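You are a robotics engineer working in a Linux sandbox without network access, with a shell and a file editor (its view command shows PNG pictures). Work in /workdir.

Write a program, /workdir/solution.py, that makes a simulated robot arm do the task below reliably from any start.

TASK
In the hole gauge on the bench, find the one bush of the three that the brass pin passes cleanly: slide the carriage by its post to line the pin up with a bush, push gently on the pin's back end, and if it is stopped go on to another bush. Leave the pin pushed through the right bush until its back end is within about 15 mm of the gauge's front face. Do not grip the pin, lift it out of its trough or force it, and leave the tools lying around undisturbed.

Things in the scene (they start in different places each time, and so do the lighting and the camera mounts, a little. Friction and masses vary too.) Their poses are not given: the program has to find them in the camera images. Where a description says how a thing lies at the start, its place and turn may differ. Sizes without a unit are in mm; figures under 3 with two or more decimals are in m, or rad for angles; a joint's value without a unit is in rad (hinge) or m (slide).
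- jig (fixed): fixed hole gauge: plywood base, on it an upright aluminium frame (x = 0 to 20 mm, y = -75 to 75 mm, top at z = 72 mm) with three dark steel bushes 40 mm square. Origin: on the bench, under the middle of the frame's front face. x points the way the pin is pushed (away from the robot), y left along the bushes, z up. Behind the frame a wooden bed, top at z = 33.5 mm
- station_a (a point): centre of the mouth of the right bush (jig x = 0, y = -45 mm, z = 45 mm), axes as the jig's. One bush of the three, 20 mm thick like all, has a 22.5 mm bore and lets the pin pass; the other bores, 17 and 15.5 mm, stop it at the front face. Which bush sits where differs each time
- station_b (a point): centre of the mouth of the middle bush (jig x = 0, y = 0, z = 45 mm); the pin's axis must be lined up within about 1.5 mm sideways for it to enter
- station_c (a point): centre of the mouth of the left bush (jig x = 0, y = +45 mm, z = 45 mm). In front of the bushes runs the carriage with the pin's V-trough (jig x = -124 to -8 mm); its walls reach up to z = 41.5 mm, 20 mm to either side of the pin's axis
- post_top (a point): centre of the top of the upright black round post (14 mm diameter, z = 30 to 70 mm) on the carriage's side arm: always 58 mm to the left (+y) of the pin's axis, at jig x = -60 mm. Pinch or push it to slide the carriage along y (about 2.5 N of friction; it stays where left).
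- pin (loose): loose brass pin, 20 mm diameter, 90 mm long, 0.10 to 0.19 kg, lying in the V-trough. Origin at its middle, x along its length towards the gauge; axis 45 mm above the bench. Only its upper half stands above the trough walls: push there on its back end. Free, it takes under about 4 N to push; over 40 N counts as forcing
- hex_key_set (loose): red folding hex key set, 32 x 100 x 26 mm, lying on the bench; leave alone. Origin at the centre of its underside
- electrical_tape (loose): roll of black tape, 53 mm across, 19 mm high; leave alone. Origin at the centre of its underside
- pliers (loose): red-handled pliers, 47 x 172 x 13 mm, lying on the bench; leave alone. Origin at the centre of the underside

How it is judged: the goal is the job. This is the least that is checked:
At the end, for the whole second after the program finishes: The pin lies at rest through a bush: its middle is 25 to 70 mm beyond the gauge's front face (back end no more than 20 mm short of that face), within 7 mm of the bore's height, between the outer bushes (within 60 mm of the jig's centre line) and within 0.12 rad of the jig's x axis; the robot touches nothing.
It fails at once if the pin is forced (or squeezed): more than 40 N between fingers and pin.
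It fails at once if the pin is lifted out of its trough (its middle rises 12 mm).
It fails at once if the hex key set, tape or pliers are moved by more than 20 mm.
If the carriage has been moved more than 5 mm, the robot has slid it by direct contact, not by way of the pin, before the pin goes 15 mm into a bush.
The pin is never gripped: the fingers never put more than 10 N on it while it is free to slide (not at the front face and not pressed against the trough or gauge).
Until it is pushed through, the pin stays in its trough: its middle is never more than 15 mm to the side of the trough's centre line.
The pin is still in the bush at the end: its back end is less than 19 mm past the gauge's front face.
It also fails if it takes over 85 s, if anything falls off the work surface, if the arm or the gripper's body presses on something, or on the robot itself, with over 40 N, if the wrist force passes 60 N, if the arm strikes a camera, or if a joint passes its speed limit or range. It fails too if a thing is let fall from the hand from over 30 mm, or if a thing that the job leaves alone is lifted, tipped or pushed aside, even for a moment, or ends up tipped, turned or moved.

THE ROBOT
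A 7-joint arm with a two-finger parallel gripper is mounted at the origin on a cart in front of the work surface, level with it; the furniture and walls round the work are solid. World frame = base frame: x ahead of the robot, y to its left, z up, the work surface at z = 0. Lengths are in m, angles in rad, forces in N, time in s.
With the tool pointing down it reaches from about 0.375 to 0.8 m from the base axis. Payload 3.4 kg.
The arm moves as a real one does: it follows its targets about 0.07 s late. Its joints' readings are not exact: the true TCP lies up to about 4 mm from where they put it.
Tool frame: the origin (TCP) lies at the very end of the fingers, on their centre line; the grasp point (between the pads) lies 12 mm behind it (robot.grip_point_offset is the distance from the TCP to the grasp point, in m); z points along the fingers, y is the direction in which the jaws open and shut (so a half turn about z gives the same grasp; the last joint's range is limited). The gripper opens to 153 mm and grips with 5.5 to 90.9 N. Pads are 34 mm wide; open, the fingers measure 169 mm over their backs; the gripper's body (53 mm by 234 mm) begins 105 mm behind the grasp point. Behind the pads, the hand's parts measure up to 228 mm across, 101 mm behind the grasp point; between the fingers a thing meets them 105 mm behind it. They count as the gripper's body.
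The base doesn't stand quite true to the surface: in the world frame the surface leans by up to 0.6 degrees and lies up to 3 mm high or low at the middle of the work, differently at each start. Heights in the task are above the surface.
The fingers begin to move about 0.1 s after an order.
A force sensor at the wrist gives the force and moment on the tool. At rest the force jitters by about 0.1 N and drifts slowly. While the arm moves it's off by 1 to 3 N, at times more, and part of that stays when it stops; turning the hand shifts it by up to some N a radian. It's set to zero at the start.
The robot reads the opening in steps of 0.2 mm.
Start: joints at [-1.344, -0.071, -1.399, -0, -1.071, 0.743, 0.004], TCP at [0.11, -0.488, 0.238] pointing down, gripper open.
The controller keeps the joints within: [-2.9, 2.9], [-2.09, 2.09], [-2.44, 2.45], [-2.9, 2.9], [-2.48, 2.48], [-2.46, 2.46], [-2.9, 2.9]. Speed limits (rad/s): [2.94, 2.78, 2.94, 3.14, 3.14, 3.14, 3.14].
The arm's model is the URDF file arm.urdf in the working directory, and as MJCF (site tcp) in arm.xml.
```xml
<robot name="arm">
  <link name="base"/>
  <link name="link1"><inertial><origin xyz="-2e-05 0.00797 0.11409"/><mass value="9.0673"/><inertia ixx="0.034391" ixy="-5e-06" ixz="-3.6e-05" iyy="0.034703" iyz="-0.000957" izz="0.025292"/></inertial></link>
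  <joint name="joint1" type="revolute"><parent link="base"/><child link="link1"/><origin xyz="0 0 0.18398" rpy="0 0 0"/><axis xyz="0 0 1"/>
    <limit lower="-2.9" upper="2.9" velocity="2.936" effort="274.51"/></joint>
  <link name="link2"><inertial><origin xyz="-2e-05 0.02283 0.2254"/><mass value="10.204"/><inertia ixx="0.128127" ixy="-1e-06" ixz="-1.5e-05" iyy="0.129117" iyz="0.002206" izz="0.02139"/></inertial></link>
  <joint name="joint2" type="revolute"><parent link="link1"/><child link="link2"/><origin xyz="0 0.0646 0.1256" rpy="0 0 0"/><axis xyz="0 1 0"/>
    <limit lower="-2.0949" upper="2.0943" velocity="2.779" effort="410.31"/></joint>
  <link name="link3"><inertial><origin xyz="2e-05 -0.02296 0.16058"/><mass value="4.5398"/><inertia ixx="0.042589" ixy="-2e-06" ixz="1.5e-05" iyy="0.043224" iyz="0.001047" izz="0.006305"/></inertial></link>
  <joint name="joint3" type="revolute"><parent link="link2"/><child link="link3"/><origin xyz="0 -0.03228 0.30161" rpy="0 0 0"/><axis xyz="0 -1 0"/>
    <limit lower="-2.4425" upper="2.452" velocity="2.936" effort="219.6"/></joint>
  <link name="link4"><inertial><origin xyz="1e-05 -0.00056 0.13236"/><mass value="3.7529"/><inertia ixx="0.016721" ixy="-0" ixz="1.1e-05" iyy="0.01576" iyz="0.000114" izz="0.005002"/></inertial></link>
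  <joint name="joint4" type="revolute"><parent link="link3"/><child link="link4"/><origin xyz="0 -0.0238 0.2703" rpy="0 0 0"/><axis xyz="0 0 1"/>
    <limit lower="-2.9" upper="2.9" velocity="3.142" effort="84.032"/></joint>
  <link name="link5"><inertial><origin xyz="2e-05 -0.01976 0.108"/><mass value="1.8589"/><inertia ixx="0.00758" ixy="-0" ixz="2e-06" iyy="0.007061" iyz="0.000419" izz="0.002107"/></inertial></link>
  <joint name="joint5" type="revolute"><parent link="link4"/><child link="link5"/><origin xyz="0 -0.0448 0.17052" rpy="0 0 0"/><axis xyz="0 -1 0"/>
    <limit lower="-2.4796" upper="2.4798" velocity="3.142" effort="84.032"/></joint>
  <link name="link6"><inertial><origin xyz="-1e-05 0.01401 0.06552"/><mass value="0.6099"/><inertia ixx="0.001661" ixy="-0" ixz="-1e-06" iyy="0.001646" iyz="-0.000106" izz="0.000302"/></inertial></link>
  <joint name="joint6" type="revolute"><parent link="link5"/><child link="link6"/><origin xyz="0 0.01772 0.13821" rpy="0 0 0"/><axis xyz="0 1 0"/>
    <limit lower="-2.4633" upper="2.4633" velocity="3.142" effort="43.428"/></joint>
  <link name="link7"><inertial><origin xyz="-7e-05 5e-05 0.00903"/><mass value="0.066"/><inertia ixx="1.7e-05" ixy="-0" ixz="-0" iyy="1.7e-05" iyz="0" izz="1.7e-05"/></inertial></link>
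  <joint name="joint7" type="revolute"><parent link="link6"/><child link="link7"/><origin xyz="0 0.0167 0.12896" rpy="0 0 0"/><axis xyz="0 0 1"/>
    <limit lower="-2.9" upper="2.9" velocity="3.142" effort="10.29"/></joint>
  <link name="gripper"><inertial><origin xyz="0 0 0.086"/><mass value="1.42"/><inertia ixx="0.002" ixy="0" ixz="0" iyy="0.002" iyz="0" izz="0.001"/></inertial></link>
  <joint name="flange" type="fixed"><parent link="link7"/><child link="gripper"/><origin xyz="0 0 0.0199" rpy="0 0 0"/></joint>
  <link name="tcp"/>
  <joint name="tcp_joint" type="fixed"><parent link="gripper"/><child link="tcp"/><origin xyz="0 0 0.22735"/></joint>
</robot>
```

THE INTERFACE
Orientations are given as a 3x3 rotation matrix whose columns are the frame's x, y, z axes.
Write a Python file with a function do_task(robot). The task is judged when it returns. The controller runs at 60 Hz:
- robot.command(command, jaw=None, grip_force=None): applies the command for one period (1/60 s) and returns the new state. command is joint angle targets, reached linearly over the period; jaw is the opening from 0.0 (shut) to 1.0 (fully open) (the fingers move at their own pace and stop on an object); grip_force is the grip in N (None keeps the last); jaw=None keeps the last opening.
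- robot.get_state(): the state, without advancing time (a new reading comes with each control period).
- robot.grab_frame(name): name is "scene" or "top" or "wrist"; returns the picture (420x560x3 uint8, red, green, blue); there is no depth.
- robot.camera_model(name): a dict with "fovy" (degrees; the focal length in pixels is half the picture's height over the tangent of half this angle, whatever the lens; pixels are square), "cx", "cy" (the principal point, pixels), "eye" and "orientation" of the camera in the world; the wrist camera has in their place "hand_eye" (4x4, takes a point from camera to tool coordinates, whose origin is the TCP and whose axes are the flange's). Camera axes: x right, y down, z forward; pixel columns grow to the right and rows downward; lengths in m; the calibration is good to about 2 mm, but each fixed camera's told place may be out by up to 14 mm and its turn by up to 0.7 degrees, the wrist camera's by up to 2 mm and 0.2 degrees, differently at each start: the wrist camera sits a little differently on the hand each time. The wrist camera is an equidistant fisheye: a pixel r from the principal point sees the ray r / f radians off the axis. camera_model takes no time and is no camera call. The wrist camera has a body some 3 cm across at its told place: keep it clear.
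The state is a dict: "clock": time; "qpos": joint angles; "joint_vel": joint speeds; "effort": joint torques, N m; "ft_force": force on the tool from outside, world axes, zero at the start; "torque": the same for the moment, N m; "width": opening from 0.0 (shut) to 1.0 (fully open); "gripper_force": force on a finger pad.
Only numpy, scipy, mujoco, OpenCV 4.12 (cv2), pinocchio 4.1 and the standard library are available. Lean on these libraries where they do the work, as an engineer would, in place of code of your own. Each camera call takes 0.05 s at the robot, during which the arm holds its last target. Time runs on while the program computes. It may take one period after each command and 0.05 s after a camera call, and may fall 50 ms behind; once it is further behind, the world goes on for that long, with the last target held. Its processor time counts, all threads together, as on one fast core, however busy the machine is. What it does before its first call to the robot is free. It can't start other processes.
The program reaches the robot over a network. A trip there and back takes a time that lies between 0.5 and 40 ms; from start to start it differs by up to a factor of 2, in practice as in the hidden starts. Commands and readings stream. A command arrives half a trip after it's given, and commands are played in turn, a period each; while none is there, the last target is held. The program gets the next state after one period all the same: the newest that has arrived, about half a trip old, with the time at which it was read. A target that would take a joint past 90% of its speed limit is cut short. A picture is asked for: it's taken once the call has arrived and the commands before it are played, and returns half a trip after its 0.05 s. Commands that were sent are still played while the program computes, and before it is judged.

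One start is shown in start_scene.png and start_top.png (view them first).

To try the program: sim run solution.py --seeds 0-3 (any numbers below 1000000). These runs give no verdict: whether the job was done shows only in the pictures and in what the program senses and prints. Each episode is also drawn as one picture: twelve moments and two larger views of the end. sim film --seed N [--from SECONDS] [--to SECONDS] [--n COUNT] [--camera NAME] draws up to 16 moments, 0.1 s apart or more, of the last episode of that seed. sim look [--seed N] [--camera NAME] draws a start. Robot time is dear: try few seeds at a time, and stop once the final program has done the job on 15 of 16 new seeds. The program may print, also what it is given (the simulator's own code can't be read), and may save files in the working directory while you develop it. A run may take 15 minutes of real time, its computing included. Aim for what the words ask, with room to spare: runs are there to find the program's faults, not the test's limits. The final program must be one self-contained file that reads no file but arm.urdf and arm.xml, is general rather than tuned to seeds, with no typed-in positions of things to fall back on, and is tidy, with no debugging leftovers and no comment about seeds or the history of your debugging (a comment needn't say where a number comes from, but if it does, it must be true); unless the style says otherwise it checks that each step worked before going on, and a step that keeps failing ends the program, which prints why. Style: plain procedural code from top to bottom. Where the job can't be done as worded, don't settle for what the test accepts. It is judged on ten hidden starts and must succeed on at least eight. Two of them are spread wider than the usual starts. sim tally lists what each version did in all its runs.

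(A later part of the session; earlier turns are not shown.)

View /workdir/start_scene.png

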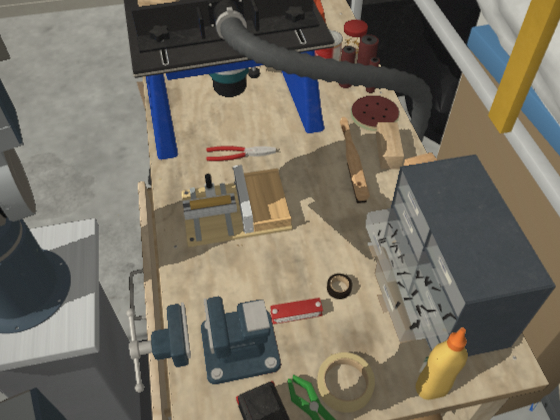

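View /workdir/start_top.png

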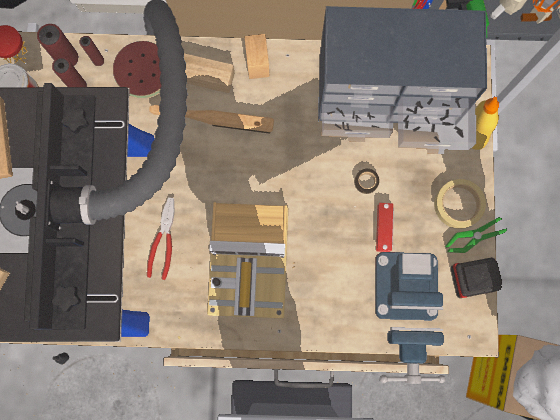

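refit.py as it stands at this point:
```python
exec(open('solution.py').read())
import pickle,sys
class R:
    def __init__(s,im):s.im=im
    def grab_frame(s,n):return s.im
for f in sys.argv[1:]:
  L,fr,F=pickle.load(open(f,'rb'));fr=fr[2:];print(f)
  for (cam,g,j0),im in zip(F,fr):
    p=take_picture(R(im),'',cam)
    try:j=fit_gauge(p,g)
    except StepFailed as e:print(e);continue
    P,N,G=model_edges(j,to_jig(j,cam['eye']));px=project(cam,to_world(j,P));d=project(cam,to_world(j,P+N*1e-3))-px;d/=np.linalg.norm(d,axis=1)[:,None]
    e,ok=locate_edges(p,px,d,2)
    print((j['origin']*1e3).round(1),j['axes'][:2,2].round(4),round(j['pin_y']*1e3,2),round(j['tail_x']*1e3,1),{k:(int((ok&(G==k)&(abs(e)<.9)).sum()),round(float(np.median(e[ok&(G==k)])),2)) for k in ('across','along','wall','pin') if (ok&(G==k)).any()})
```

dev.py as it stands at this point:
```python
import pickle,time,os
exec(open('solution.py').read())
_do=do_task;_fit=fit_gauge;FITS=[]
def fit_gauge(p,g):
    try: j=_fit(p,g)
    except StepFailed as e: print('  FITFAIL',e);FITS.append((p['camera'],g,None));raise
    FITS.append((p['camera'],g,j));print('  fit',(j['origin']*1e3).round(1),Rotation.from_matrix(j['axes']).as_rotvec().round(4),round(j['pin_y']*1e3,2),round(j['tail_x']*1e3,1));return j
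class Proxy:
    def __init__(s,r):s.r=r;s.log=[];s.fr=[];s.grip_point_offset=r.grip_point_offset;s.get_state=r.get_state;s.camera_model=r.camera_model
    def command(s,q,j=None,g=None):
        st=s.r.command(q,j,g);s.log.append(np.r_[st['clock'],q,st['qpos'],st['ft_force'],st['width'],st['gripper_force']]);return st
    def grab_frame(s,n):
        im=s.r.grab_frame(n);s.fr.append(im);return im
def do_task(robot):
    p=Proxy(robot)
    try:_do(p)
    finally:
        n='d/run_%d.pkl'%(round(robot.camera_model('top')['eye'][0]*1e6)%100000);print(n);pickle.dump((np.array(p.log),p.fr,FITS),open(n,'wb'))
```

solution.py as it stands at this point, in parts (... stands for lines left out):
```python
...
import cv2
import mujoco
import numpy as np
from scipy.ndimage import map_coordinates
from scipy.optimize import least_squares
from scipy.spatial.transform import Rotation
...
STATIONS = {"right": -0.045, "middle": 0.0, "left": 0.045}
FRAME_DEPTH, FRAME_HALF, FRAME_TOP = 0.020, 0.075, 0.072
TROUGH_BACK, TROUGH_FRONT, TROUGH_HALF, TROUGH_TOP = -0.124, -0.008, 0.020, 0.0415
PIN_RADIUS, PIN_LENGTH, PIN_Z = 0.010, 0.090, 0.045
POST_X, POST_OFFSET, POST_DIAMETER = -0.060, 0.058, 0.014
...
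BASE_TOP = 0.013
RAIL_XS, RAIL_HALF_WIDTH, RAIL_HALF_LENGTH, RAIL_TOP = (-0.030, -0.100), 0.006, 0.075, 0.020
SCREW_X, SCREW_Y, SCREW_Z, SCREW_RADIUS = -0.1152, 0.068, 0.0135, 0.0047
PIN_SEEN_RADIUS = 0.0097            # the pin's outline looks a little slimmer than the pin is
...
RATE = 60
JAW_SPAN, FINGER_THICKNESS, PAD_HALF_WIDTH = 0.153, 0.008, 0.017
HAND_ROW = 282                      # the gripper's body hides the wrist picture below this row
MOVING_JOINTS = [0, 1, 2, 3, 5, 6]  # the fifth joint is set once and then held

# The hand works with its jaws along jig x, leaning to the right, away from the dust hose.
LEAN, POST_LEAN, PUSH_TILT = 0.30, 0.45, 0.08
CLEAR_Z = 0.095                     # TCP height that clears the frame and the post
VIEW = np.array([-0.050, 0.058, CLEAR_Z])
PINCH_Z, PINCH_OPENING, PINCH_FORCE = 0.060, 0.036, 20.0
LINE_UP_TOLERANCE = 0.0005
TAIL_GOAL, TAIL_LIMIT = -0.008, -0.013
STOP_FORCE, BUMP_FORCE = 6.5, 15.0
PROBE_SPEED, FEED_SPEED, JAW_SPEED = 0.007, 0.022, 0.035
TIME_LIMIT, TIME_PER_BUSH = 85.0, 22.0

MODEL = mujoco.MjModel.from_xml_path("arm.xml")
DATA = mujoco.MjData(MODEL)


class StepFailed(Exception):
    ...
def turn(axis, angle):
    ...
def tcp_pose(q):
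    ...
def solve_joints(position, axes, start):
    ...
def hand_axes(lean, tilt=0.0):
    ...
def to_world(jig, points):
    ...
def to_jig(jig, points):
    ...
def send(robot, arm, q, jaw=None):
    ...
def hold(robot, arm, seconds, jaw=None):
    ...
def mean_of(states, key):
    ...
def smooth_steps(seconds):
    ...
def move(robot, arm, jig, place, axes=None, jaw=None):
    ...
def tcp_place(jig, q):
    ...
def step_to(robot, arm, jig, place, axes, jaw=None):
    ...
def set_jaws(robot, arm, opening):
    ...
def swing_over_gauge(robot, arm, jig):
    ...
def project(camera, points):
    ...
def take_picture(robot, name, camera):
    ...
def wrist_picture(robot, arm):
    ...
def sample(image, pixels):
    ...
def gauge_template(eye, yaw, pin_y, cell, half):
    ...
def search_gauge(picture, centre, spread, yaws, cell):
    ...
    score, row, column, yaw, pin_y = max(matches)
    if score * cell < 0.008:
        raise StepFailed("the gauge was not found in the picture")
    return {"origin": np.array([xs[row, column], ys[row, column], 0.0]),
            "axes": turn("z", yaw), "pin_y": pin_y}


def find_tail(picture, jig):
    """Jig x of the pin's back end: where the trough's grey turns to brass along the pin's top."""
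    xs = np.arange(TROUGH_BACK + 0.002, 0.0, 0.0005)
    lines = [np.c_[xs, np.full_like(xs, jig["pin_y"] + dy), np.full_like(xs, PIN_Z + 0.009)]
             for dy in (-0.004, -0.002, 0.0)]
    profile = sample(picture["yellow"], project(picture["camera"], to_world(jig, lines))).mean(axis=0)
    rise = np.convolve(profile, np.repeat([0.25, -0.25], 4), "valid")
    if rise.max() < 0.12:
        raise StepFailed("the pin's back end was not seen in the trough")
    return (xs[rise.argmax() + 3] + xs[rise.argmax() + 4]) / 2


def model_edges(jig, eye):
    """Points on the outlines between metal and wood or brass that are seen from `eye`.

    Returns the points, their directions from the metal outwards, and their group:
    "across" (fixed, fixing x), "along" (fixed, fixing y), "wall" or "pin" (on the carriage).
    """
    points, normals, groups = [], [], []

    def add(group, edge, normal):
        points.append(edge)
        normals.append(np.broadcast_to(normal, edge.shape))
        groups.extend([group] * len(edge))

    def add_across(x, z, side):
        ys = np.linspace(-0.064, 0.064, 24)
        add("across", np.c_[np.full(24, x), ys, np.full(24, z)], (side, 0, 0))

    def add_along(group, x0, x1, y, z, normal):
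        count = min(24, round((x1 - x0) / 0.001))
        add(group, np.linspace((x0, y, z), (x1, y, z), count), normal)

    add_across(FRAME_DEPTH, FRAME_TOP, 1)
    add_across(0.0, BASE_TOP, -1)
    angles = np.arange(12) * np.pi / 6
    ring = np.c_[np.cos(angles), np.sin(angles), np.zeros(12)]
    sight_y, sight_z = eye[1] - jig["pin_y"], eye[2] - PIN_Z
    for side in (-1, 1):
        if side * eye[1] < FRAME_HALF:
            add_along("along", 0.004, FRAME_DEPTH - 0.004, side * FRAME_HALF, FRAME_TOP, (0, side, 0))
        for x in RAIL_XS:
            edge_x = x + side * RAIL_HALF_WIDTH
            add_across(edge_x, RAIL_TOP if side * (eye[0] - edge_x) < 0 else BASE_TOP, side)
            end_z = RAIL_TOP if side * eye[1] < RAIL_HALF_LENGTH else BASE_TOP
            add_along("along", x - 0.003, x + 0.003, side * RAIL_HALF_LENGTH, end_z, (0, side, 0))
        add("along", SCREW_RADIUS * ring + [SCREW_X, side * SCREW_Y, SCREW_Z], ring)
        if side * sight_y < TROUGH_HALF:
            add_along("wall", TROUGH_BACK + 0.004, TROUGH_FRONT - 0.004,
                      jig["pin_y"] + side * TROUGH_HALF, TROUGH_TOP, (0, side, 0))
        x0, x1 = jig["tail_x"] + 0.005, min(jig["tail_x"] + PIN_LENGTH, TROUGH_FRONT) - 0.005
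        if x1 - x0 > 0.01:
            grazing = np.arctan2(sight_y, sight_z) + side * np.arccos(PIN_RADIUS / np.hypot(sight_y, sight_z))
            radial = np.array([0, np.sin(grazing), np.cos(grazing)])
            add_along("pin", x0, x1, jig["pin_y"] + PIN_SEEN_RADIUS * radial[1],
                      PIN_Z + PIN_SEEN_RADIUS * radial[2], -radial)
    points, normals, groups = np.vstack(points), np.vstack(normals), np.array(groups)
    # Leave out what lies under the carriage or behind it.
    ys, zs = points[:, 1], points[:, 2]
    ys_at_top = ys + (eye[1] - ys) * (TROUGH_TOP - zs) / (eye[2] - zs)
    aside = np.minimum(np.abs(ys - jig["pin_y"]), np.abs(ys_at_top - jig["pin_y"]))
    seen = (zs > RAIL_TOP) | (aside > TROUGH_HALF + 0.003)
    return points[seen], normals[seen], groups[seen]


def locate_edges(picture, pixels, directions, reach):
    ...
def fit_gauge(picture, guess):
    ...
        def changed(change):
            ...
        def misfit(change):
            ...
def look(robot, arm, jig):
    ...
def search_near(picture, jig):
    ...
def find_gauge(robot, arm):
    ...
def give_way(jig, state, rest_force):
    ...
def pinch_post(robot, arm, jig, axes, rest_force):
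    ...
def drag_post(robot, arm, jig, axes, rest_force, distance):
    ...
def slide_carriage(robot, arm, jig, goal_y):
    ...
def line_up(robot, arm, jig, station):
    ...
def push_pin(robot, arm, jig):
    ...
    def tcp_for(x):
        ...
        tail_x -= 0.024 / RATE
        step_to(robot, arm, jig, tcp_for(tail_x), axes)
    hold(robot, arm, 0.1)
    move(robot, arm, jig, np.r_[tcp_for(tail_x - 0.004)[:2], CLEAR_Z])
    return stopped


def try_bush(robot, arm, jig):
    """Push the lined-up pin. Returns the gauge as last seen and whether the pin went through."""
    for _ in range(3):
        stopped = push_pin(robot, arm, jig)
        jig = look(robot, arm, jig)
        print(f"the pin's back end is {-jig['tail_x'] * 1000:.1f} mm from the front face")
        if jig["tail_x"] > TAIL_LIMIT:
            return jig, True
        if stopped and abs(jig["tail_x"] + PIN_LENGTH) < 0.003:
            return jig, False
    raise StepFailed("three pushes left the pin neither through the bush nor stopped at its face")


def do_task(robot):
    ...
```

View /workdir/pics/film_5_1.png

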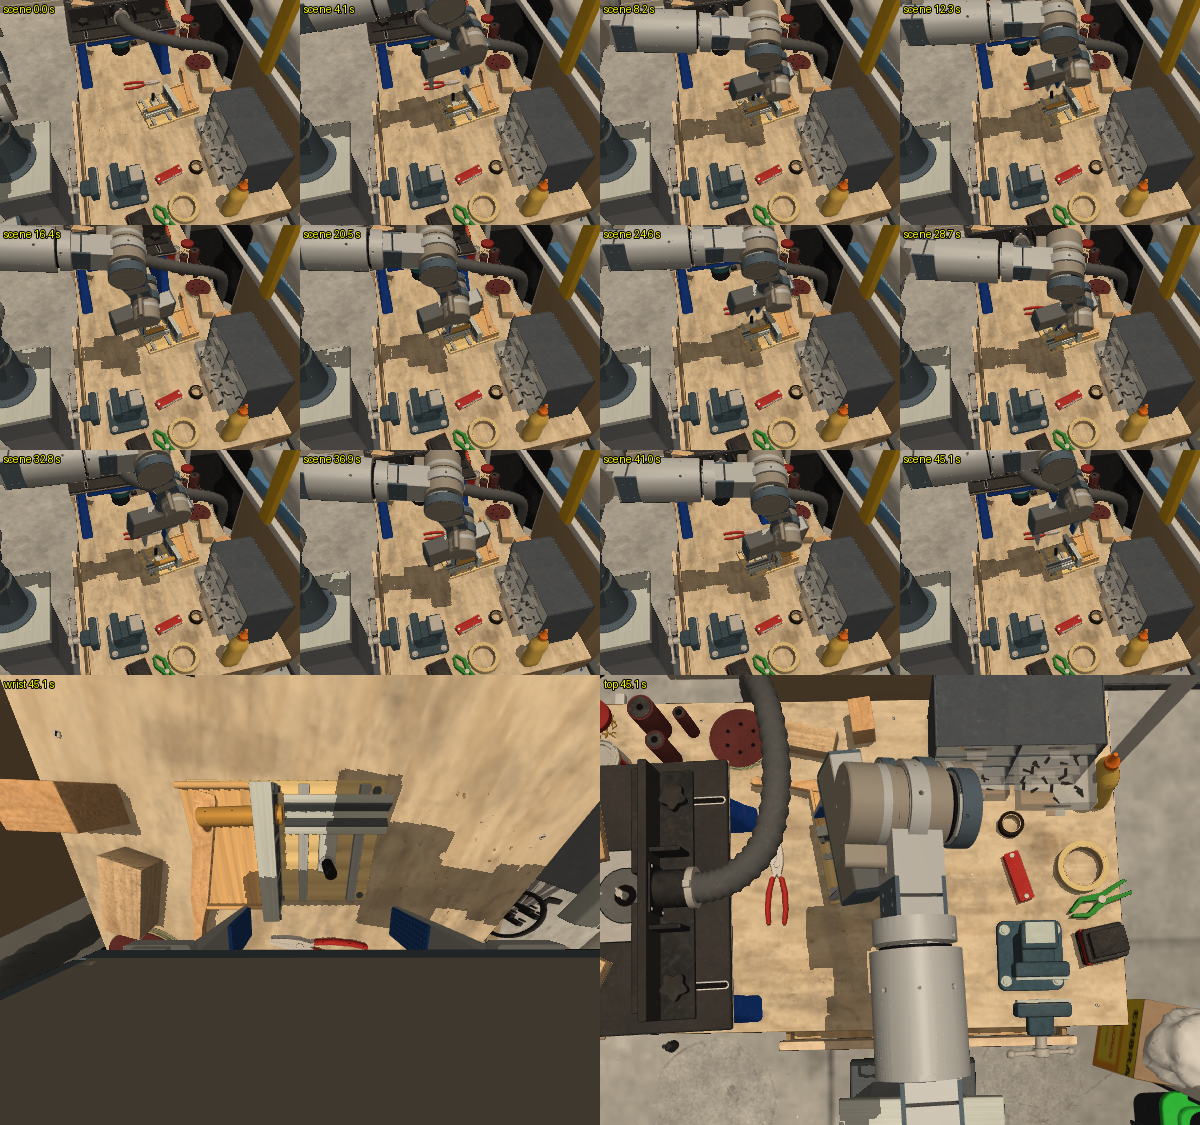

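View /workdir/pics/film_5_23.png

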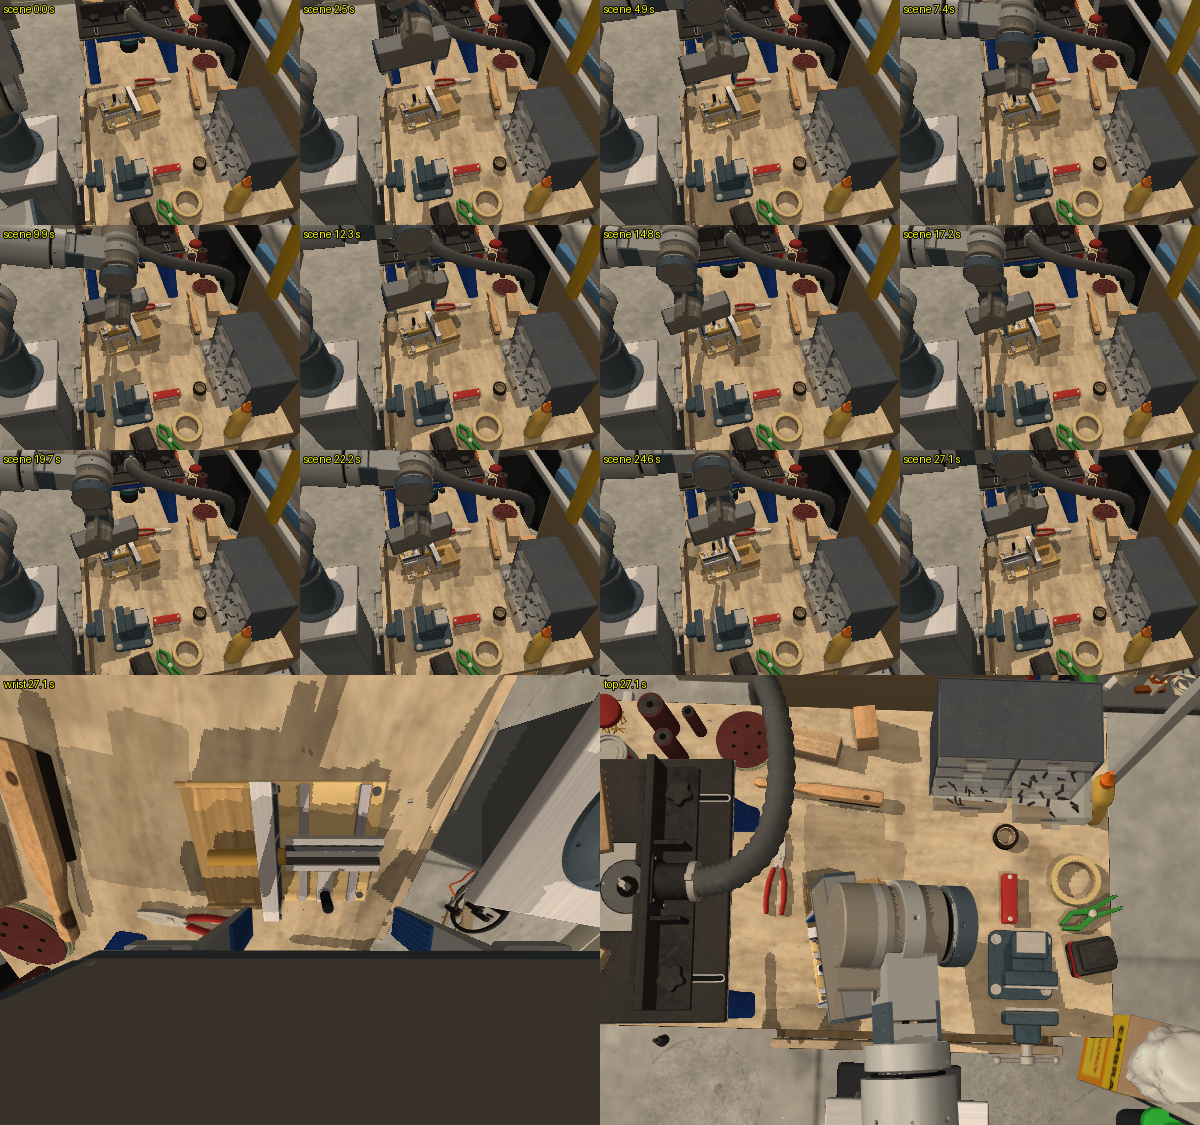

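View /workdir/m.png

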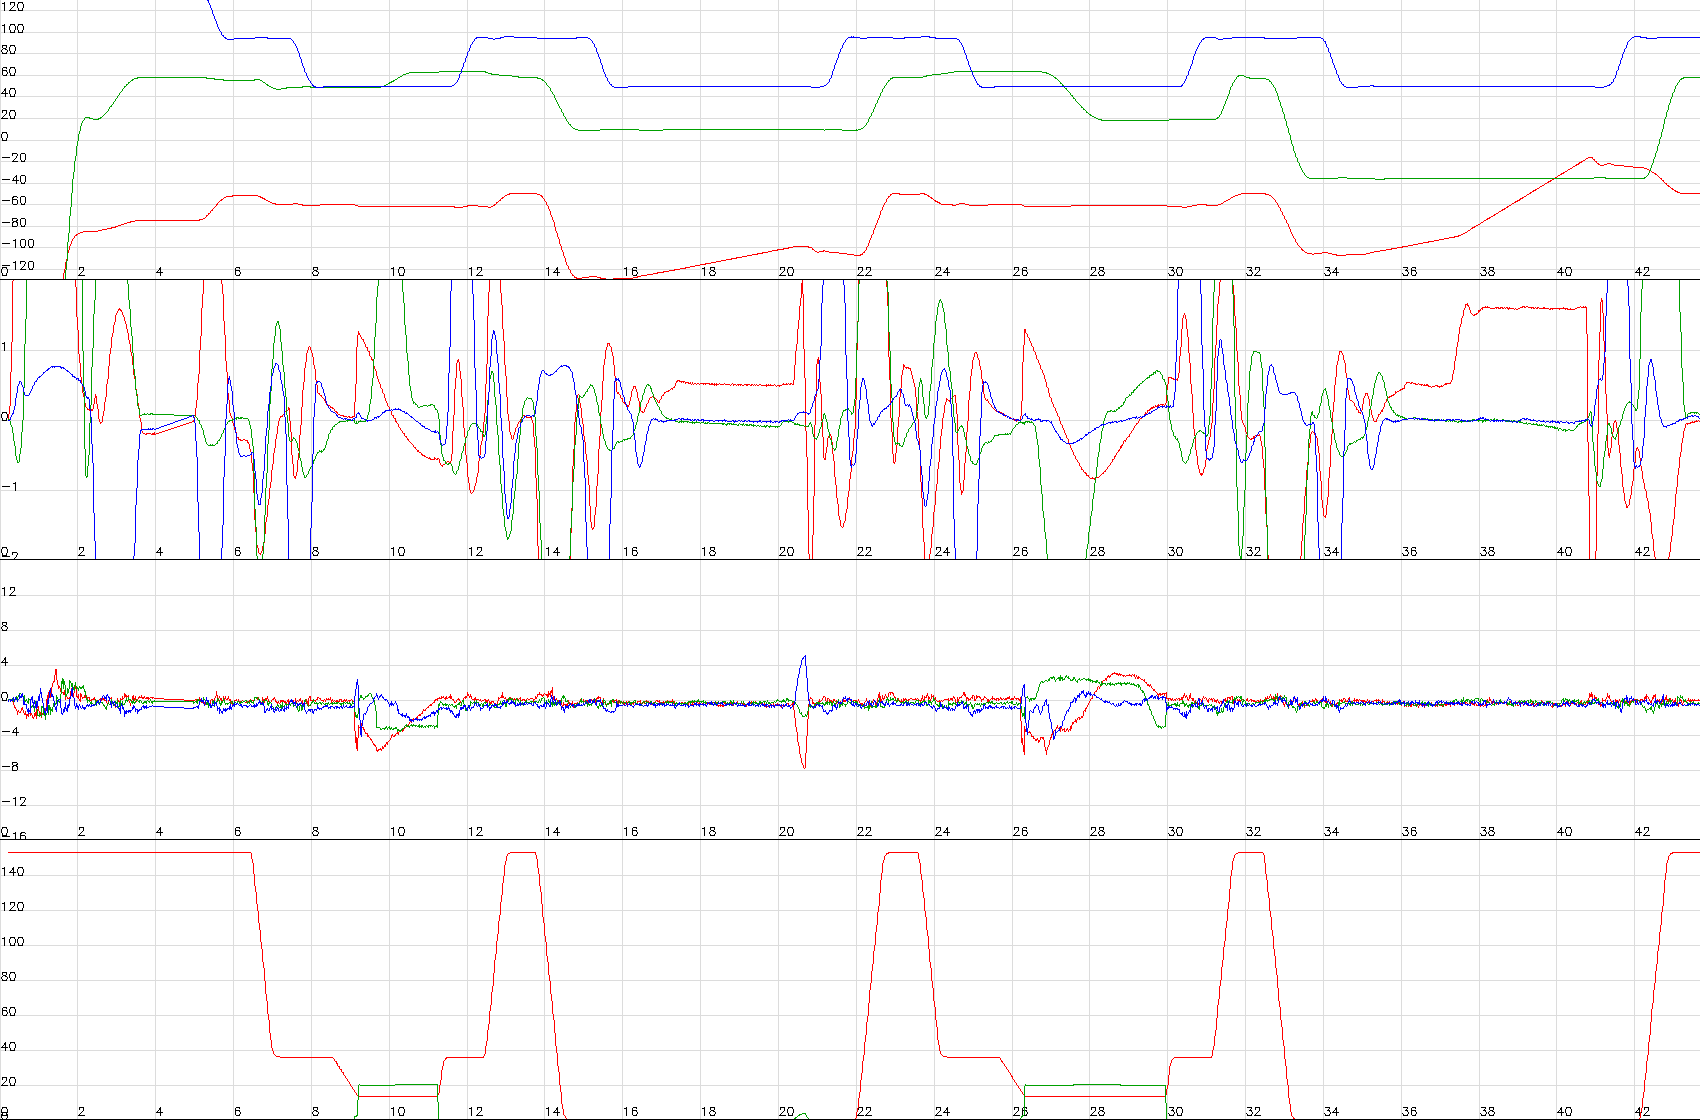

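```bash
cd /workdir; sed -i 's/xs = np.arange(TROUGH_BACK + 0.002, 0.0, 0.0005)/xs = np.arange(TROUGH_BACK - 0.003, 0.0, 0.0005)/' solution.py; sim run solution.py --seeds 7,14,17,24,25,26
```

```text
seed 7: ran (28.75 s, 1.12 s of it while the program computed)
  peaks (forces smoothed over 0.04 s; joint_speed as a share of its limit): {'wrist_N': 4.08, 'joint_speed': 0.42}
  printed:
    left bush: the pin is -0.16 mm off line
    pushed to x = -8 mm with up to 0.7 N
    the pin's back end is 9.2 mm from the front face
    done: the pin is through the left bush
seed 14: ran (42.92 s, 1.08 s of it while the program computed)
  peaks (forces smoothed over 0.04 s; joint_speed as a share of its limit): {'wrist_N': 9.31, 'joint_speed': 0.38}
  printed:
    left bush: the pin is -0.27 mm off line
    pushed to x = -88 mm with up to 6.7 N: stopped
    the pin's back end is 90.2 mm from the front face
    middle bush: the pin is +0.29 mm off line
    pushed to x = -8 mm with up to 1.1 N
    the pin's back end is 9.7 mm from the front face
    done: the pin is through the middle bush
seed 17: ran (59.38 s, 1.03 s of it while the program computed)
  peaks (forces smoothed over 0.04 s; joint_speed as a share of its limit): {'wrist_N': 9.85, 'joint_speed': 0.41}
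  printed:
    right bush: the pin is +0.10 mm off line
    pushed to x = -87 mm with up to 6.6 N: stopped
    the pin's back end is 89.7 mm from the front face
    middle bush: the pin is -0.28 mm off line
    pushed to x = -87 mm with up to 6.7 N: stopped
    the pin's back end is 90.2 mm from the front face
    left bush: the pin is -0.08 mm off line
    pushed to x = -8 mm with up to 0.8 N
    the pin's back end is 9.2 mm from the front face
    done: the pin is through the left bush
seed 24: ran (44.93 s, 1.09 s of it while the program computed)
  peaks (forces smoothed over 0.04 s; joint_speed as a share of its limit): {'wrist_N': 9.41, 'joint_speed': 0.41}
  printed:
    middle bush: the pin is -0.06 mm off line
    pushed to x = -89 mm with up to 6.7 N: stopped
    the pin's back end is 89.7 mm from the front face
    right bush: the pin is +0.37 mm off line
    pushed to x = -8 mm with up to 0.7 N
    the pin's back end is 9.7 mm from the front face
    done: the pin is through the right bush
seed 25: ran (30.06 s, 0.99 s of it while the program computed)
  peaks (forces smoothed over 0.04 s; joint_speed as a share of its limit): {'wrist_N': 6.28, 'joint_speed': 0.41}
  printed:
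    middle bush: the pin is -0.00 mm off line
    pushed to x = -8 mm with up to 0.7 N
    the pin's back end is 9.2 mm from the front face
    done: the pin is through the middle bush
seed 26: ran (28.49 s, 1.02 s of it while the program computed)
  peaks (forces smoothed over 0.04 s; joint_speed as a share of its limit): {'wrist_N': 5.45, 'joint_speed': 0.36}
  printed:
    left bush: the pin is -0.14 mm off line
    pushed to x = -8 mm with up to 0.9 N
    the pin's back end is 9.2 mm from the front face
    done: the pin is through the left bush
seed 7 drawn, picture: /workdir/pics/film_11_7.png
seed 14 drawn, picture: /workdir/pics/film_11_14.png
seed 17 drawn, picture: /workdir/pics/film_11_17.png
seed 24 drawn, picture: /workdir/pics/film_11_24.png
seed 25 drawn, picture: /workdir/pics/film_11_25.png
seed 26 drawn, picture: /workdir/pics/film_11_26.png
6 run
```

```bash
cd /workdir; sim run solution.py --seeds 1000-1009 | grep -v drawn
python3 - <<'E'
exec(open('solution.py').read())
import itertools
class R:
    def command(s,q,*a):return {}
bad=0;Q=[]
for x,y,yaw in itertools.product((.40,.44,.55,.68,.72),(-.07,.07,.2),(-.35,0,.35)):
    jig={'origin':np.array([x,y,0]),'axes':turn('z',yaw)};arm={'q':np.array([-1.344,-.071,-1.399,0,-1.071,.743,.004])}
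    try:
        swing_over_gauge(R(),arm,jig);q=arm['q']
        for p,a in [(VIEW+[.008,0,.035],hand_axes(LEAN))]+[(p,a) for c in(-.045,.045) for p,a in [((-.06,c+.063,.05),hand_axes(POST_LEAN)),((-.135,c+.009,.05),hand_axes(LEAN,PUSH_TILT)),((-.016,c+.009,.05),hand_axes(LEAN,PUSH_TILT))]]:
            q=solve_joints(to_world(jig,p),jig['axes']@a,q);Q.append(q)
    except StepFailed as e:print(x,y,yaw,e)
print(np.min(Q,0).round(2),np.max(Q,0).round(2))
E
```

```text
seed 1000: ran (28.88 s, 1.22 s of it while the program computed)
  peaks (forces smoothed over 0.04 s; joint_speed as a share of its limit): {'wrist_N': 3.56, 'joint_speed': 0.41}
  printed:
    left bush: the pin is -0.06 mm off line
    pushed to x = -8 mm with up to 0.6 N
    the pin's back end is 9.2 mm from the front face
    done: the pin is through the left bush
seed 1001: ran (72.15 s, 1.02 s of it while the program computed)
  peaks (forces smoothed over 0.04 s; joint_speed as a share of its limit): {'wrist_N': 9.33, 'joint_speed': 0.4}
  printed:
    right bush: the pin is -0.57 mm off line
    right bush: the pin is -0.44 mm off line
    pushed to x = -86 mm with up to 6.7 N: stopped
    the pin's back end is 89.2 mm from the front face
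    middle bush: the pin is -0.91 mm off line
    middle bush: the pin is -0.04 mm off line
    pushed to x = -86 mm with up to 6.6 N: stopped
    the pin's back end is 89.7 mm from the front face
    left bush: the pin is -0.09 mm off line
    pushed to x = -8 mm with up to 0.6 N
    the pin's back end is 10.7 mm from the front face
    done: the pin is through the left bush
seed 1002: ran (28.5 s, 1.04 s of it while the program computed)
  peaks (forces smoothed over 0.04 s; joint_speed as a share of its limit): {'wrist_N': 3.76, 'joint_speed': 0.41}
  printed:
    middle bush: the pin is -0.18 mm off line
    pushed to x = -8 mm with up to 0.7 N
    the pin's back end is 9.7 mm from the front face
    done: the pin is through the middle bush
seed 1003: ran (28.15 s, 1.04 s of it while the program computed)
  peaks (forces smoothed over 0.04 s; joint_speed as a share of its limit): {'wrist_N': 4.71, 'joint_speed': 0.37}
  printed:
    middle bush: the pin is +0.04 mm off line
    pushed to x = -8 mm with up to 0.7 N
    the pin's back end is 10.2 mm from the front face
    done: the pin is through the middle bush
seed 1004: ran (57.95 s, 1.05 s of it while the program computed)
  peaks (forces smoothed over 0.04 s; joint_speed as a share of its limit): {'wrist_N': 9.2, 'joint_speed': 0.39}
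  printed:
    left bush: the pin is -0.14 mm off line
    pushed to x = -88 mm with up to 6.6 N: stopped
    the pin's back end is 90.2 mm from the front face
    middle bush: the pin is +0.20 mm off line
    pushed to x = -88 mm with up to 6.7 N: stopped
    the pin's back end is 89.7 mm from the front face
    right bush: the pin is +0.14 mm off line
    pushed to x = -8 mm with up to 1.1 N
    the pin's back end is 9.7 mm from the front face
    done: the pin is through the right bush
seed 1005: ran (16.67 s, 1.07 s of it while the program computed)
  peaks (forces smoothed over 0.04 s; joint_speed as a share of its limit): {'wrist_N': 39.45, 'joint_speed': 0.41}
  printed:
    middle bush: the pin is +0.05 mm off line
    gave up: the hand met resistance on its way to [-0.026  0.009  0.049]
seed 1006: ran (18.06 s, 1.09 s of it while the program computed)
  peaks (forces smoothed over 0.04 s; joint_speed as a share of its limit): {'wrist_N': 42.54, 'joint_speed': 0.39}
  printed:
    right bush: the pin is +0.01 mm off line
    gave up: the hand met resistance on its way to [-0.026 -0.036  0.049]
seed 1007: ran (43.73 s, 1.05 s of it while the program computed)
  peaks (forces smoothed over 0.04 s; joint_speed as a share of its limit): {'wrist_N': 9.74, 'joint_speed': 0.42}
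  printed:
    middle bush: the pin is -0.09 mm off line
    pushed to x = -88 mm with up to 6.7 N: stopped
    the pin's back end is 90.2 mm from the front face
    right bush: the pin is +0.10 mm off line
    pushed to x = -8 mm with up to 1.0 N
    the pin's back end is 9.2 mm from the front face
    done: the pin is through the right bush
seed 1008: ran (28.22 s, 1.07 s of it while the program computed)
  peaks (forces smoothed over 0.04 s; joint_speed as a share of its limit): {'wrist_N': 5.15, 'joint_speed': 0.39}
  printed:
    middle bush: the pin is -0.14 mm off line
    pushed to x = -8 mm with up to 0.6 N
    the pin's back end is 9.7 mm from the front face
    done: the pin is through the middle bush
seed 1009: ran (29.32 s, 1.08 s of it while the program computed)
  peaks (forces smoothed over 0.04 s; joint_speed as a share of its limit): {'wrist_N': 5.19, 'joint_speed': 0.41}
  printed:
    middle bush: the pin is -0.24 mm off line
    pushed to x = -8 mm with up to 1.0 N
    the pin's back end is 9.2 mm from the front face
    done: the pin is through the middle bush
10 run
0.4 0.07 -0.35 the arm cannot reach [0.261 0.082 0.05 ]
[-0.85 -0.89 -2.36  0.09 -1.5  -0.39  0.41] [ 0.7   0.92 -0.59  0.46 -1.    0.86  2.58]
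```

```bash
cd /workdir; sed 's/^_do=do_task/def push_pin(*a): raise StepFailed("stop")\ndef slide_carriage(*a): raise StepFailed("stop")\n_do=do_task/' dev.py > dev2.py; sim run dev2.py --seeds 1005,1006 | grep -v drawn; cat > prof.py <<'E'
exec(open('solution.py').read())
import pickle,sys
class R:
    def __init__(s,im):s.im=im
    def grab_frame(s,n):return s.im
I=[]
for f in sys.argv[1:]:
  L,fr,F=pickle.load(open(f,'rb'));fr=fr[2:]
  for (cam,g,jig),im in list(zip(F,fr))[::max(1,len(F)-1)]:
    p=take_picture(R(im),'',cam);xs=np.arange(-.135,.0,.0005)
    lines = [np.c_[xs, np.full_like(xs, jig["pin_y"] + dy), np.full_like(xs, PIN_Z + 0.009)] for dy in (-0.004, -0.002, 0.0)]
    pr=sample(p["yellow"], project(cam, to_world(jig, lines))).mean(axis=0)
    g=np.full((580,540,3),255,np.uint8);g[:290]=im[:290,10:550,::-1]
    for v in np.arange(0,.9,.1):cv2.line(g,(0,int(550-v*300)),(540,int(550-v*300)),(200,)*3)
    cv2.polylines(g,[np.c_[np.arange(len(xs))*2,550-pr*300].astype(np.int32)],False,(0,0,255));I.append(g)
while len(I)%3:I.append(I[0]*0)
cv2.imwrite('m.png',np.vstack([np.hstack(I[i:i+3]) for i in range(0,len(I),3)]))
E
python3 prof.py $(ls -t d/run*)
```

View /workdir/m.png

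```text
seed 1005: ran (7.72 s, 1.07 s of it while the program computed)
  peaks (forces smoothed over 0.04 s; joint_speed as a share of its limit): {'wrist_N': 1.6, 'joint_speed': 0.41}
  printed:
      fit [6.414e+02 6.230e+01 5.000e-01] [ 0.0061 -0.001   0.0441] 17.18 -9.7
    gave up: stop
    d/run_3050.pkl
seed 1006: ran (7.62 s, 1.09 s of it while the program computed)
  peaks (forces smoothed over 0.04 s; joint_speed as a share of its limit): {'wrist_N': 1.32, 'joint_speed': 0.39}
  printed:
      fit [ 5.539e+02 -1.880e+01 -4.000e-01] [ 0.0082 -0.0081  0.0036] -27.31 -113.7
    gave up: stop
    d/run_14974.pkl
2 run
```

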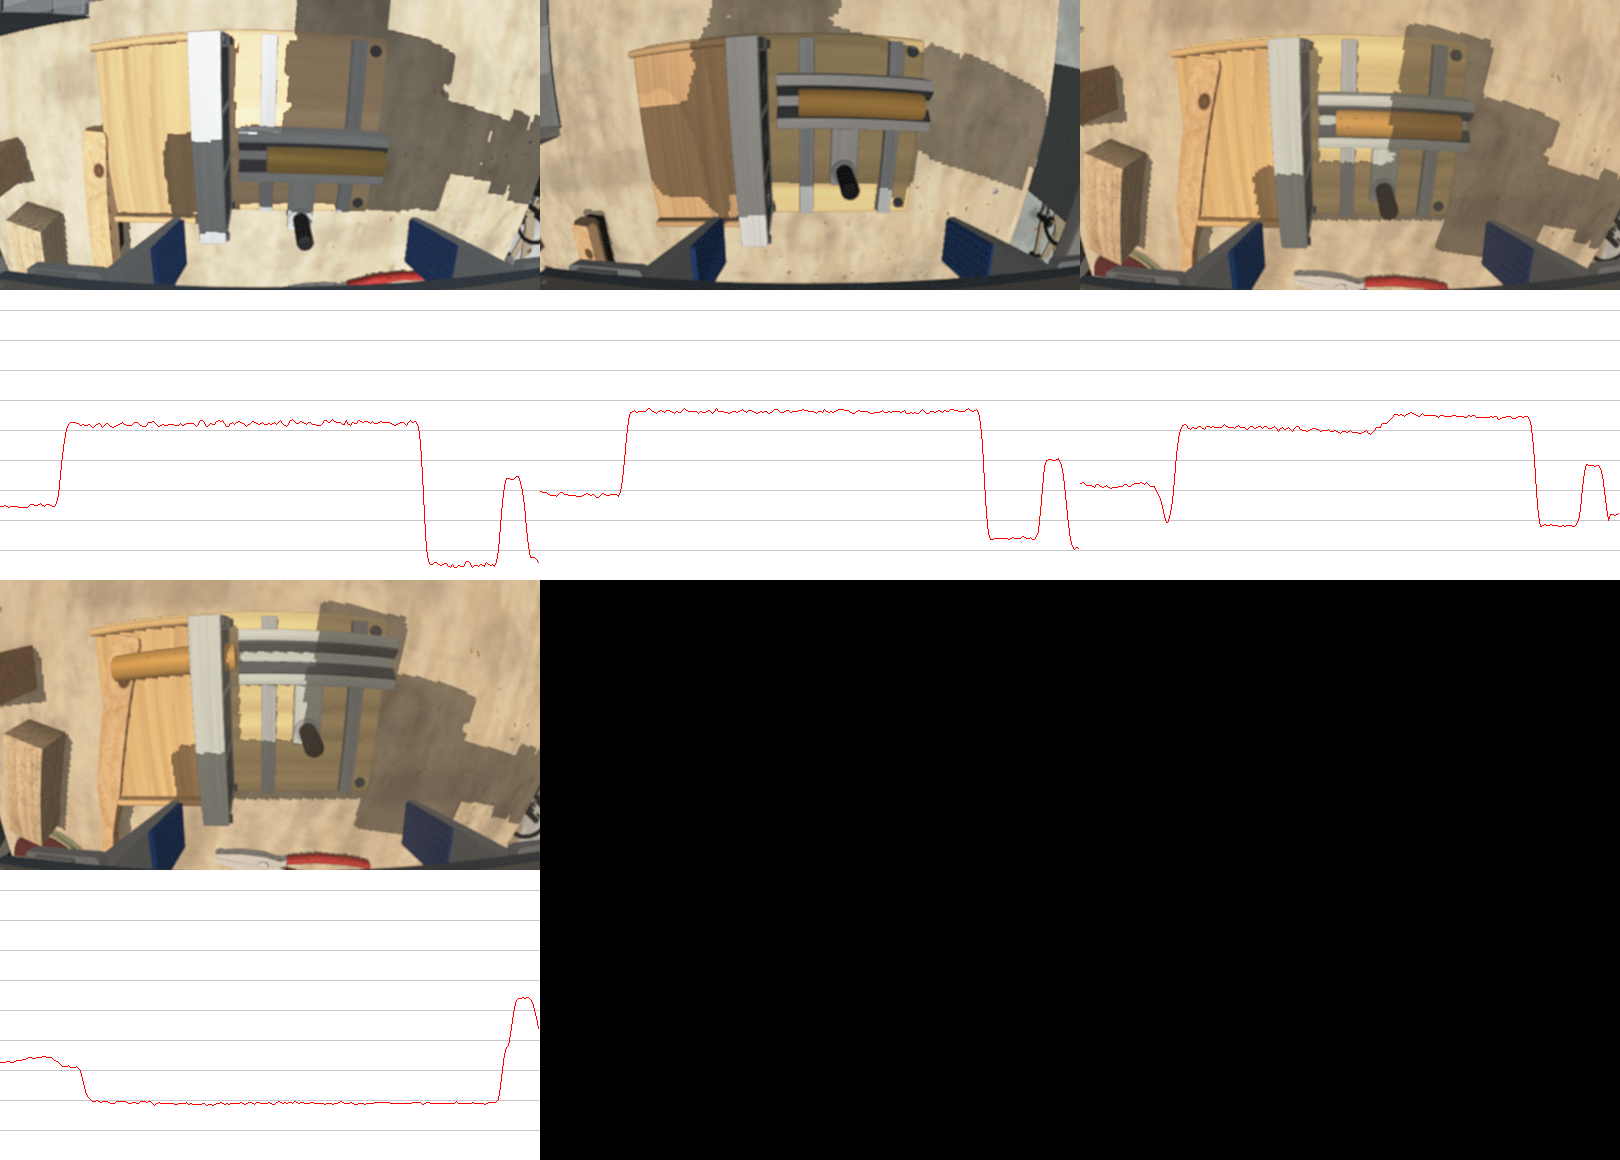

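```bash
cd /workdir; python3 - <<'E'
s=open('solution.py').read()
def rep(a,b):
    global s
    assert s.count(a)==1,a
    s=s.replace(a,b)
a=s.index("def find_tail");b=s.index("def model_edges")
s=s[:a]+'''def find_tail(picture, jig):
    """Jig x of the pin's back end: the start of the best pin-long run of brass before the frame."""
    spacing = 0.0005
    xs = np.arange(TROUGH_BACK - 0.012, 0.0, spacing)
    lines = [np.c_[xs, np.full_like(xs, jig["pin_y"] + dy), np.full_like(xs, PIN_Z + 0.009)]
             for dy in (-0.004, -0.002, 0.0)]
    profile = sample(picture["yellow"], project(picture["camera"], to_world(jig, lines))).mean(axis=0)
    brass = np.convolve(profile, np.ones(4) / 4, "valid").max()
    trough = np.percentile(profile, 3)
    is_brass = np.clip((profile - (brass - 0.13)) / 0.04, -1, 1)
    length = round(PIN_LENGTH / spacing)
    runs = [is_brass[start:start + length] for start in range(len(xs))]
    best = int(np.argmax([run.sum() for run in runs]))
    if brass - trough < 0.15 or runs[best].mean() < 0.5:
        raise StepFailed("the pin was not seen in the trough")
    return xs[best] - spacing


'''+s[b:]
a=s.index("def push_pin");b=s.index("def try_bush")
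s=s[:a]+'''def feel_along(robot, arm, jig, axes, direction, distance, speed_at, limit):
    """Advance the TCP at `speed_at(travel)` until the force against it passes `limit`.

    If it does, the hand backs off at once. Returns whether the whole distance was free.
    """
    start = tcp_place(jig, arm["q"])
    rest_force = mean_of(hold(robot, arm, 0.15)[-5:], "ft_force")
    travel, speed, force = 0.0, 0.0, 0.0
    while travel < distance and force < limit:
        speed = min(speed + 0.08 / RATE, speed_at(travel), 0.003 + np.sqrt(0.16 * (distance - travel)))
        travel += speed / RATE
        state = step_to(robot, arm, jig, start + travel * direction, axes)
        force += 0.5 * ((rest_force - state["ft_force"]) @ jig["axes"] @ direction - force)
    if force < limit:
        return True
    for back in np.linspace(0, 0.004, RATE // 6):
        step_to(robot, arm, jig, start + (travel - back) * direction, axes)
    return False


def push_pin(robot, arm, jig):
    """Push the pin's back end towards TAIL_GOAL, back off and rise. Returns whether it was stopped."""
    axes = hand_axes(LEAN, PUSH_TILT)
    forward, down = np.array([1.0, 0, 0]), np.array([0, 0, -1.0])
    # The lowest corner of the shut fingers runs level with the pin's axis, over the hollow of the trough.
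    corner = np.array([jig["tail_x"] - 0.008, jig["pin_y"] - 0.007, PIN_Z])
    place = corner + PAD_HALF_WIDTH * axes[:, 0] - FINGER_THICKNESS * axes[:, 1]

    def push_speed(travel):
        nose_x = corner[0] + travel + PIN_LENGTH
        return np.interp(nose_x, [-0.010, -0.004, 0.008, 0.012], [CREEP_SPEED, PROBE_SPEED, PROBE_SPEED, FEED_SPEED])

    move(robot, arm, jig, np.r_[place[:2], CLEAR_Z], axes, jaw=0.0)
    set_jaws(robot, arm, 0.0)
    move(robot, arm, jig, place - 0.014 * down)
    stopped = False
    if feel_along(robot, arm, jig, axes, down, 0.014, lambda travel: CREEP_SPEED, TOUCH_FORCE):
        stopped = not feel_along(robot, arm, jig, axes, forward, TAIL_GOAL - corner[0], push_speed, STOP_FORCE)
        print("the push was stopped" if stopped else "the push ran freely")
        move(robot, arm, jig, tcp_place(jig, arm["q"]) - 0.004 * forward)
    else:
        print("the fingers touched something on their way down behind the pin")
    move(robot, arm, jig, np.r_[tcp_place(jig, arm["q"])[:2] - [0.003, 0], CLEAR_Z])
    return stopped


'''+s[b:]
rep("STOP_FORCE, BUMP_FORCE = 6.5, 15.0","TOUCH_FORCE, STOP_FORCE, BUMP_FORCE = 3.5, 6.5, 15.0")
rep("PROBE_SPEED, FEED_SPEED, JAW_SPEED = 0.007, 0.022, 0.035","PROBE_SPEED, CREEP_SPEED, FEED_SPEED, JAW_SPEED = 0.007, 0.016, 0.022, 0.035")
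rep("LINE_UP_TOLERANCE = 0.0005","LINE_UP_TOLERANCE = 0.0006")
open('solution.py','w').write(s)
E
python3 refit.py d/run*; sim run dev.py --seeds 1001,1005,1006 | grep -v drawn
```

```text
d/run_14974.pkl
[ 5.539e+02 -1.880e+01 -4.000e-01] [-0.0081 -0.0081] -27.31 -114.5 {'across': (96, -0.05), 'along': (71, -0.06), 'wall': (16, -0.04), 'pin': (48, 0.02)}
d/run_3050.pkl
[6.414e+02 6.230e+01 6.000e-01] [-0.0011 -0.005 ] 17.5 -120.0 {'across': (91, -0.17), 'along': (71, -0.02), 'wall': (16, -0.35), 'pin': (48, -0.05)}
d/run_46433.pkl
[6.684e+02 1.184e+02 6.000e-01] [ 0.0078 -0.0016] -14.47 -111.5 {'across': (93, -0.11), 'along': (70, 0.06), 'wall': (15, -0.12), 'pin': (48, 0.35)}
[6.683e+02 1.184e+02 5.000e-01] [ 0.0083 -0.0023] 0.2 -111.5 {'across': (93, -0.09), 'along': (72, 0.01), 'wall': (14, -0.16), 'pin': (47, 0.33)}
[6.682e+02 1.185e+02 2.000e-01] [ 0.0087 -0.0018] 0.11 -90.0 {'across': (93, -0.08), 'along': (71, 0.01), 'wall': (16, -0.25), 'pin': (47, 0.5)}
[6.683e+02 1.184e+02 6.000e-01] [ 0.0087 -0.0013] -44.93 -90.0 {'across': (99, -0.13), 'along': (67, -0.0), 'wall': (15, 0.06), 'pin': (48, 0.12)}
[6.683e+02 1.185e+02 3.000e-01] [ 0.0097 -0.0033] -44.83 -8.0 {'across': (99, -0.12), 'along': (67, -0.04), 'wall': (15, 0.01)}
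seed 1001: ran (67.05 s, 0.68 s of it while the program computed)
  peaks (forces smoothed over 0.04 s; joint_speed as a share of its limit): {'wrist_N': 9.21, 'joint_speed': 0.4}
  printed:
      fit [ 5.89e+02  7.54e+01 -1.00e-01] [0.0138 0.0022 0.1345] -26.06 -103.5
      fit [589.   75.3   0. ] [0.0083 0.0024 0.135 ] -45.56 -103.5
    right bush: the pin is -0.56 mm off line
    the push was stopped
      fit [589.   75.2   0. ] [0.0091 0.0028 0.1344] -45.44 -89.5
    the pin's back end is 89.5 mm from the front face
      fit [589.   75.5  -0. ] [0.0106 0.0026 0.1356] -1.04 -89.5
    middle bush: the pin is -1.04 mm off line
      fit [ 5.891e+02  7.540e+01 -1.000e-01] [0.0101 0.0027 0.1353] -0.04 -89.5
    middle bush: the pin is -0.04 mm off line
    the push was stopped
      fit [ 5.89e+02  7.54e+01 -3.00e-01] [0.0106 0.0033 0.1352] 0.04 -89.5
    the pin's back end is 89.5 mm from the front face
      fit [5.892e+02 7.520e+01 2.000e-01] [ 0.006  -0.0003  0.1339] 44.81 -90.0
    left bush: the pin is -0.19 mm off line
    the push ran freely
      fit [589.1  75.3   0. ] [0.0102 0.0022 0.1343] 44.47 -9.5
    the pin's back end is 9.5 mm from the front face
    done: the pin is through the left bush
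    d/run_48509.pkl
seed 1005: ran (44.09 s, 1.07 s of it while the program computed)
  peaks (forces smoothed over 0.04 s; joint_speed as a share of its limit): {'wrist_N': 9.32, 'joint_speed': 0.41}
  printed:
      fit [6.414e+02 6.230e+01 6.000e-01] [ 0.005  -0.0012  0.0439] 17.5 -120.0
      fit [6.414e+02 6.240e+01 6.000e-01] [ 0.0047 -0.0009  0.044 ] -0.21 -120.0
    middle bush: the pin is -0.21 mm off line
    the push was stopped
      fit [6.413e+02 6.250e+01 6.000e-01] [ 0.0063 -0.0009  0.0446] -0.07 -90.0
    the pin's back end is 90.0 mm from the front face
      fit [6.414e+02 6.250e+01 6.000e-01] [ 0.0067 -0.0009  0.0446] 44.72 -90.0
    left bush: the pin is -0.28 mm off line
    the push ran freely
      fit [6.413e+02 6.250e+01 5.000e-01] [0.0062 0.0003 0.0443] 43.72 -9.0
    the pin's back end is 9.0 mm from the front face
    done: the pin is through the left bush
    d/run_3050.pkl
seed 1006: ran (60.08 s, 0.78 s of it while the program computed)
  peaks (forces smoothed over 0.04 s; joint_speed as a share of its limit): {'wrist_N': 9.48, 'joint_speed': 0.39}
  printed:
      fit [ 5.538e+02 -1.880e+01 -4.000e-01] [ 0.008  -0.0081  0.0035] -27.31 -114.5
      fit [553.9 -18.9  -0. ] [ 0.0039 -0.0094  0.0032] -44.98 -114.5
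    right bush: the pin is +0.02 mm off line
    the push was stopped
      fit [ 5.539e+02 -1.880e+01 -2.000e-01] [ 0.0067 -0.0083  0.0034] -44.86 -89.5
    the pin's back end is 89.5 mm from the front face
      fit [ 5.54e+02 -1.88e+01 -3.00e-01] [ 0.0057 -0.0087  0.0041] -0.19 -90.0
    middle bush: the pin is -0.19 mm off line
    the push was stopped
      fit [ 5.539e+02 -1.880e+01 -4.000e-01] [ 0.0052 -0.0082  0.0032] -0.06 -90.0
    the pin's back end is 90.0 mm from the front face
      fit [ 5.54e+02 -1.89e+01 -1.00e-01] [ 0.0043 -0.0094  0.003 ] 44.92 -90.0
    left bush: the pin is -0.08 mm off line
    the push ran freely
      fit [ 5.539e+02 -1.870e+01 -4.000e-01] [ 0.009  -0.0071  0.0039] 44.38 -8.0
    the pin's back end is 8.0 mm from the front face
    done: the pin is through the left bush
    d/run_14974.pkl
3 run
```

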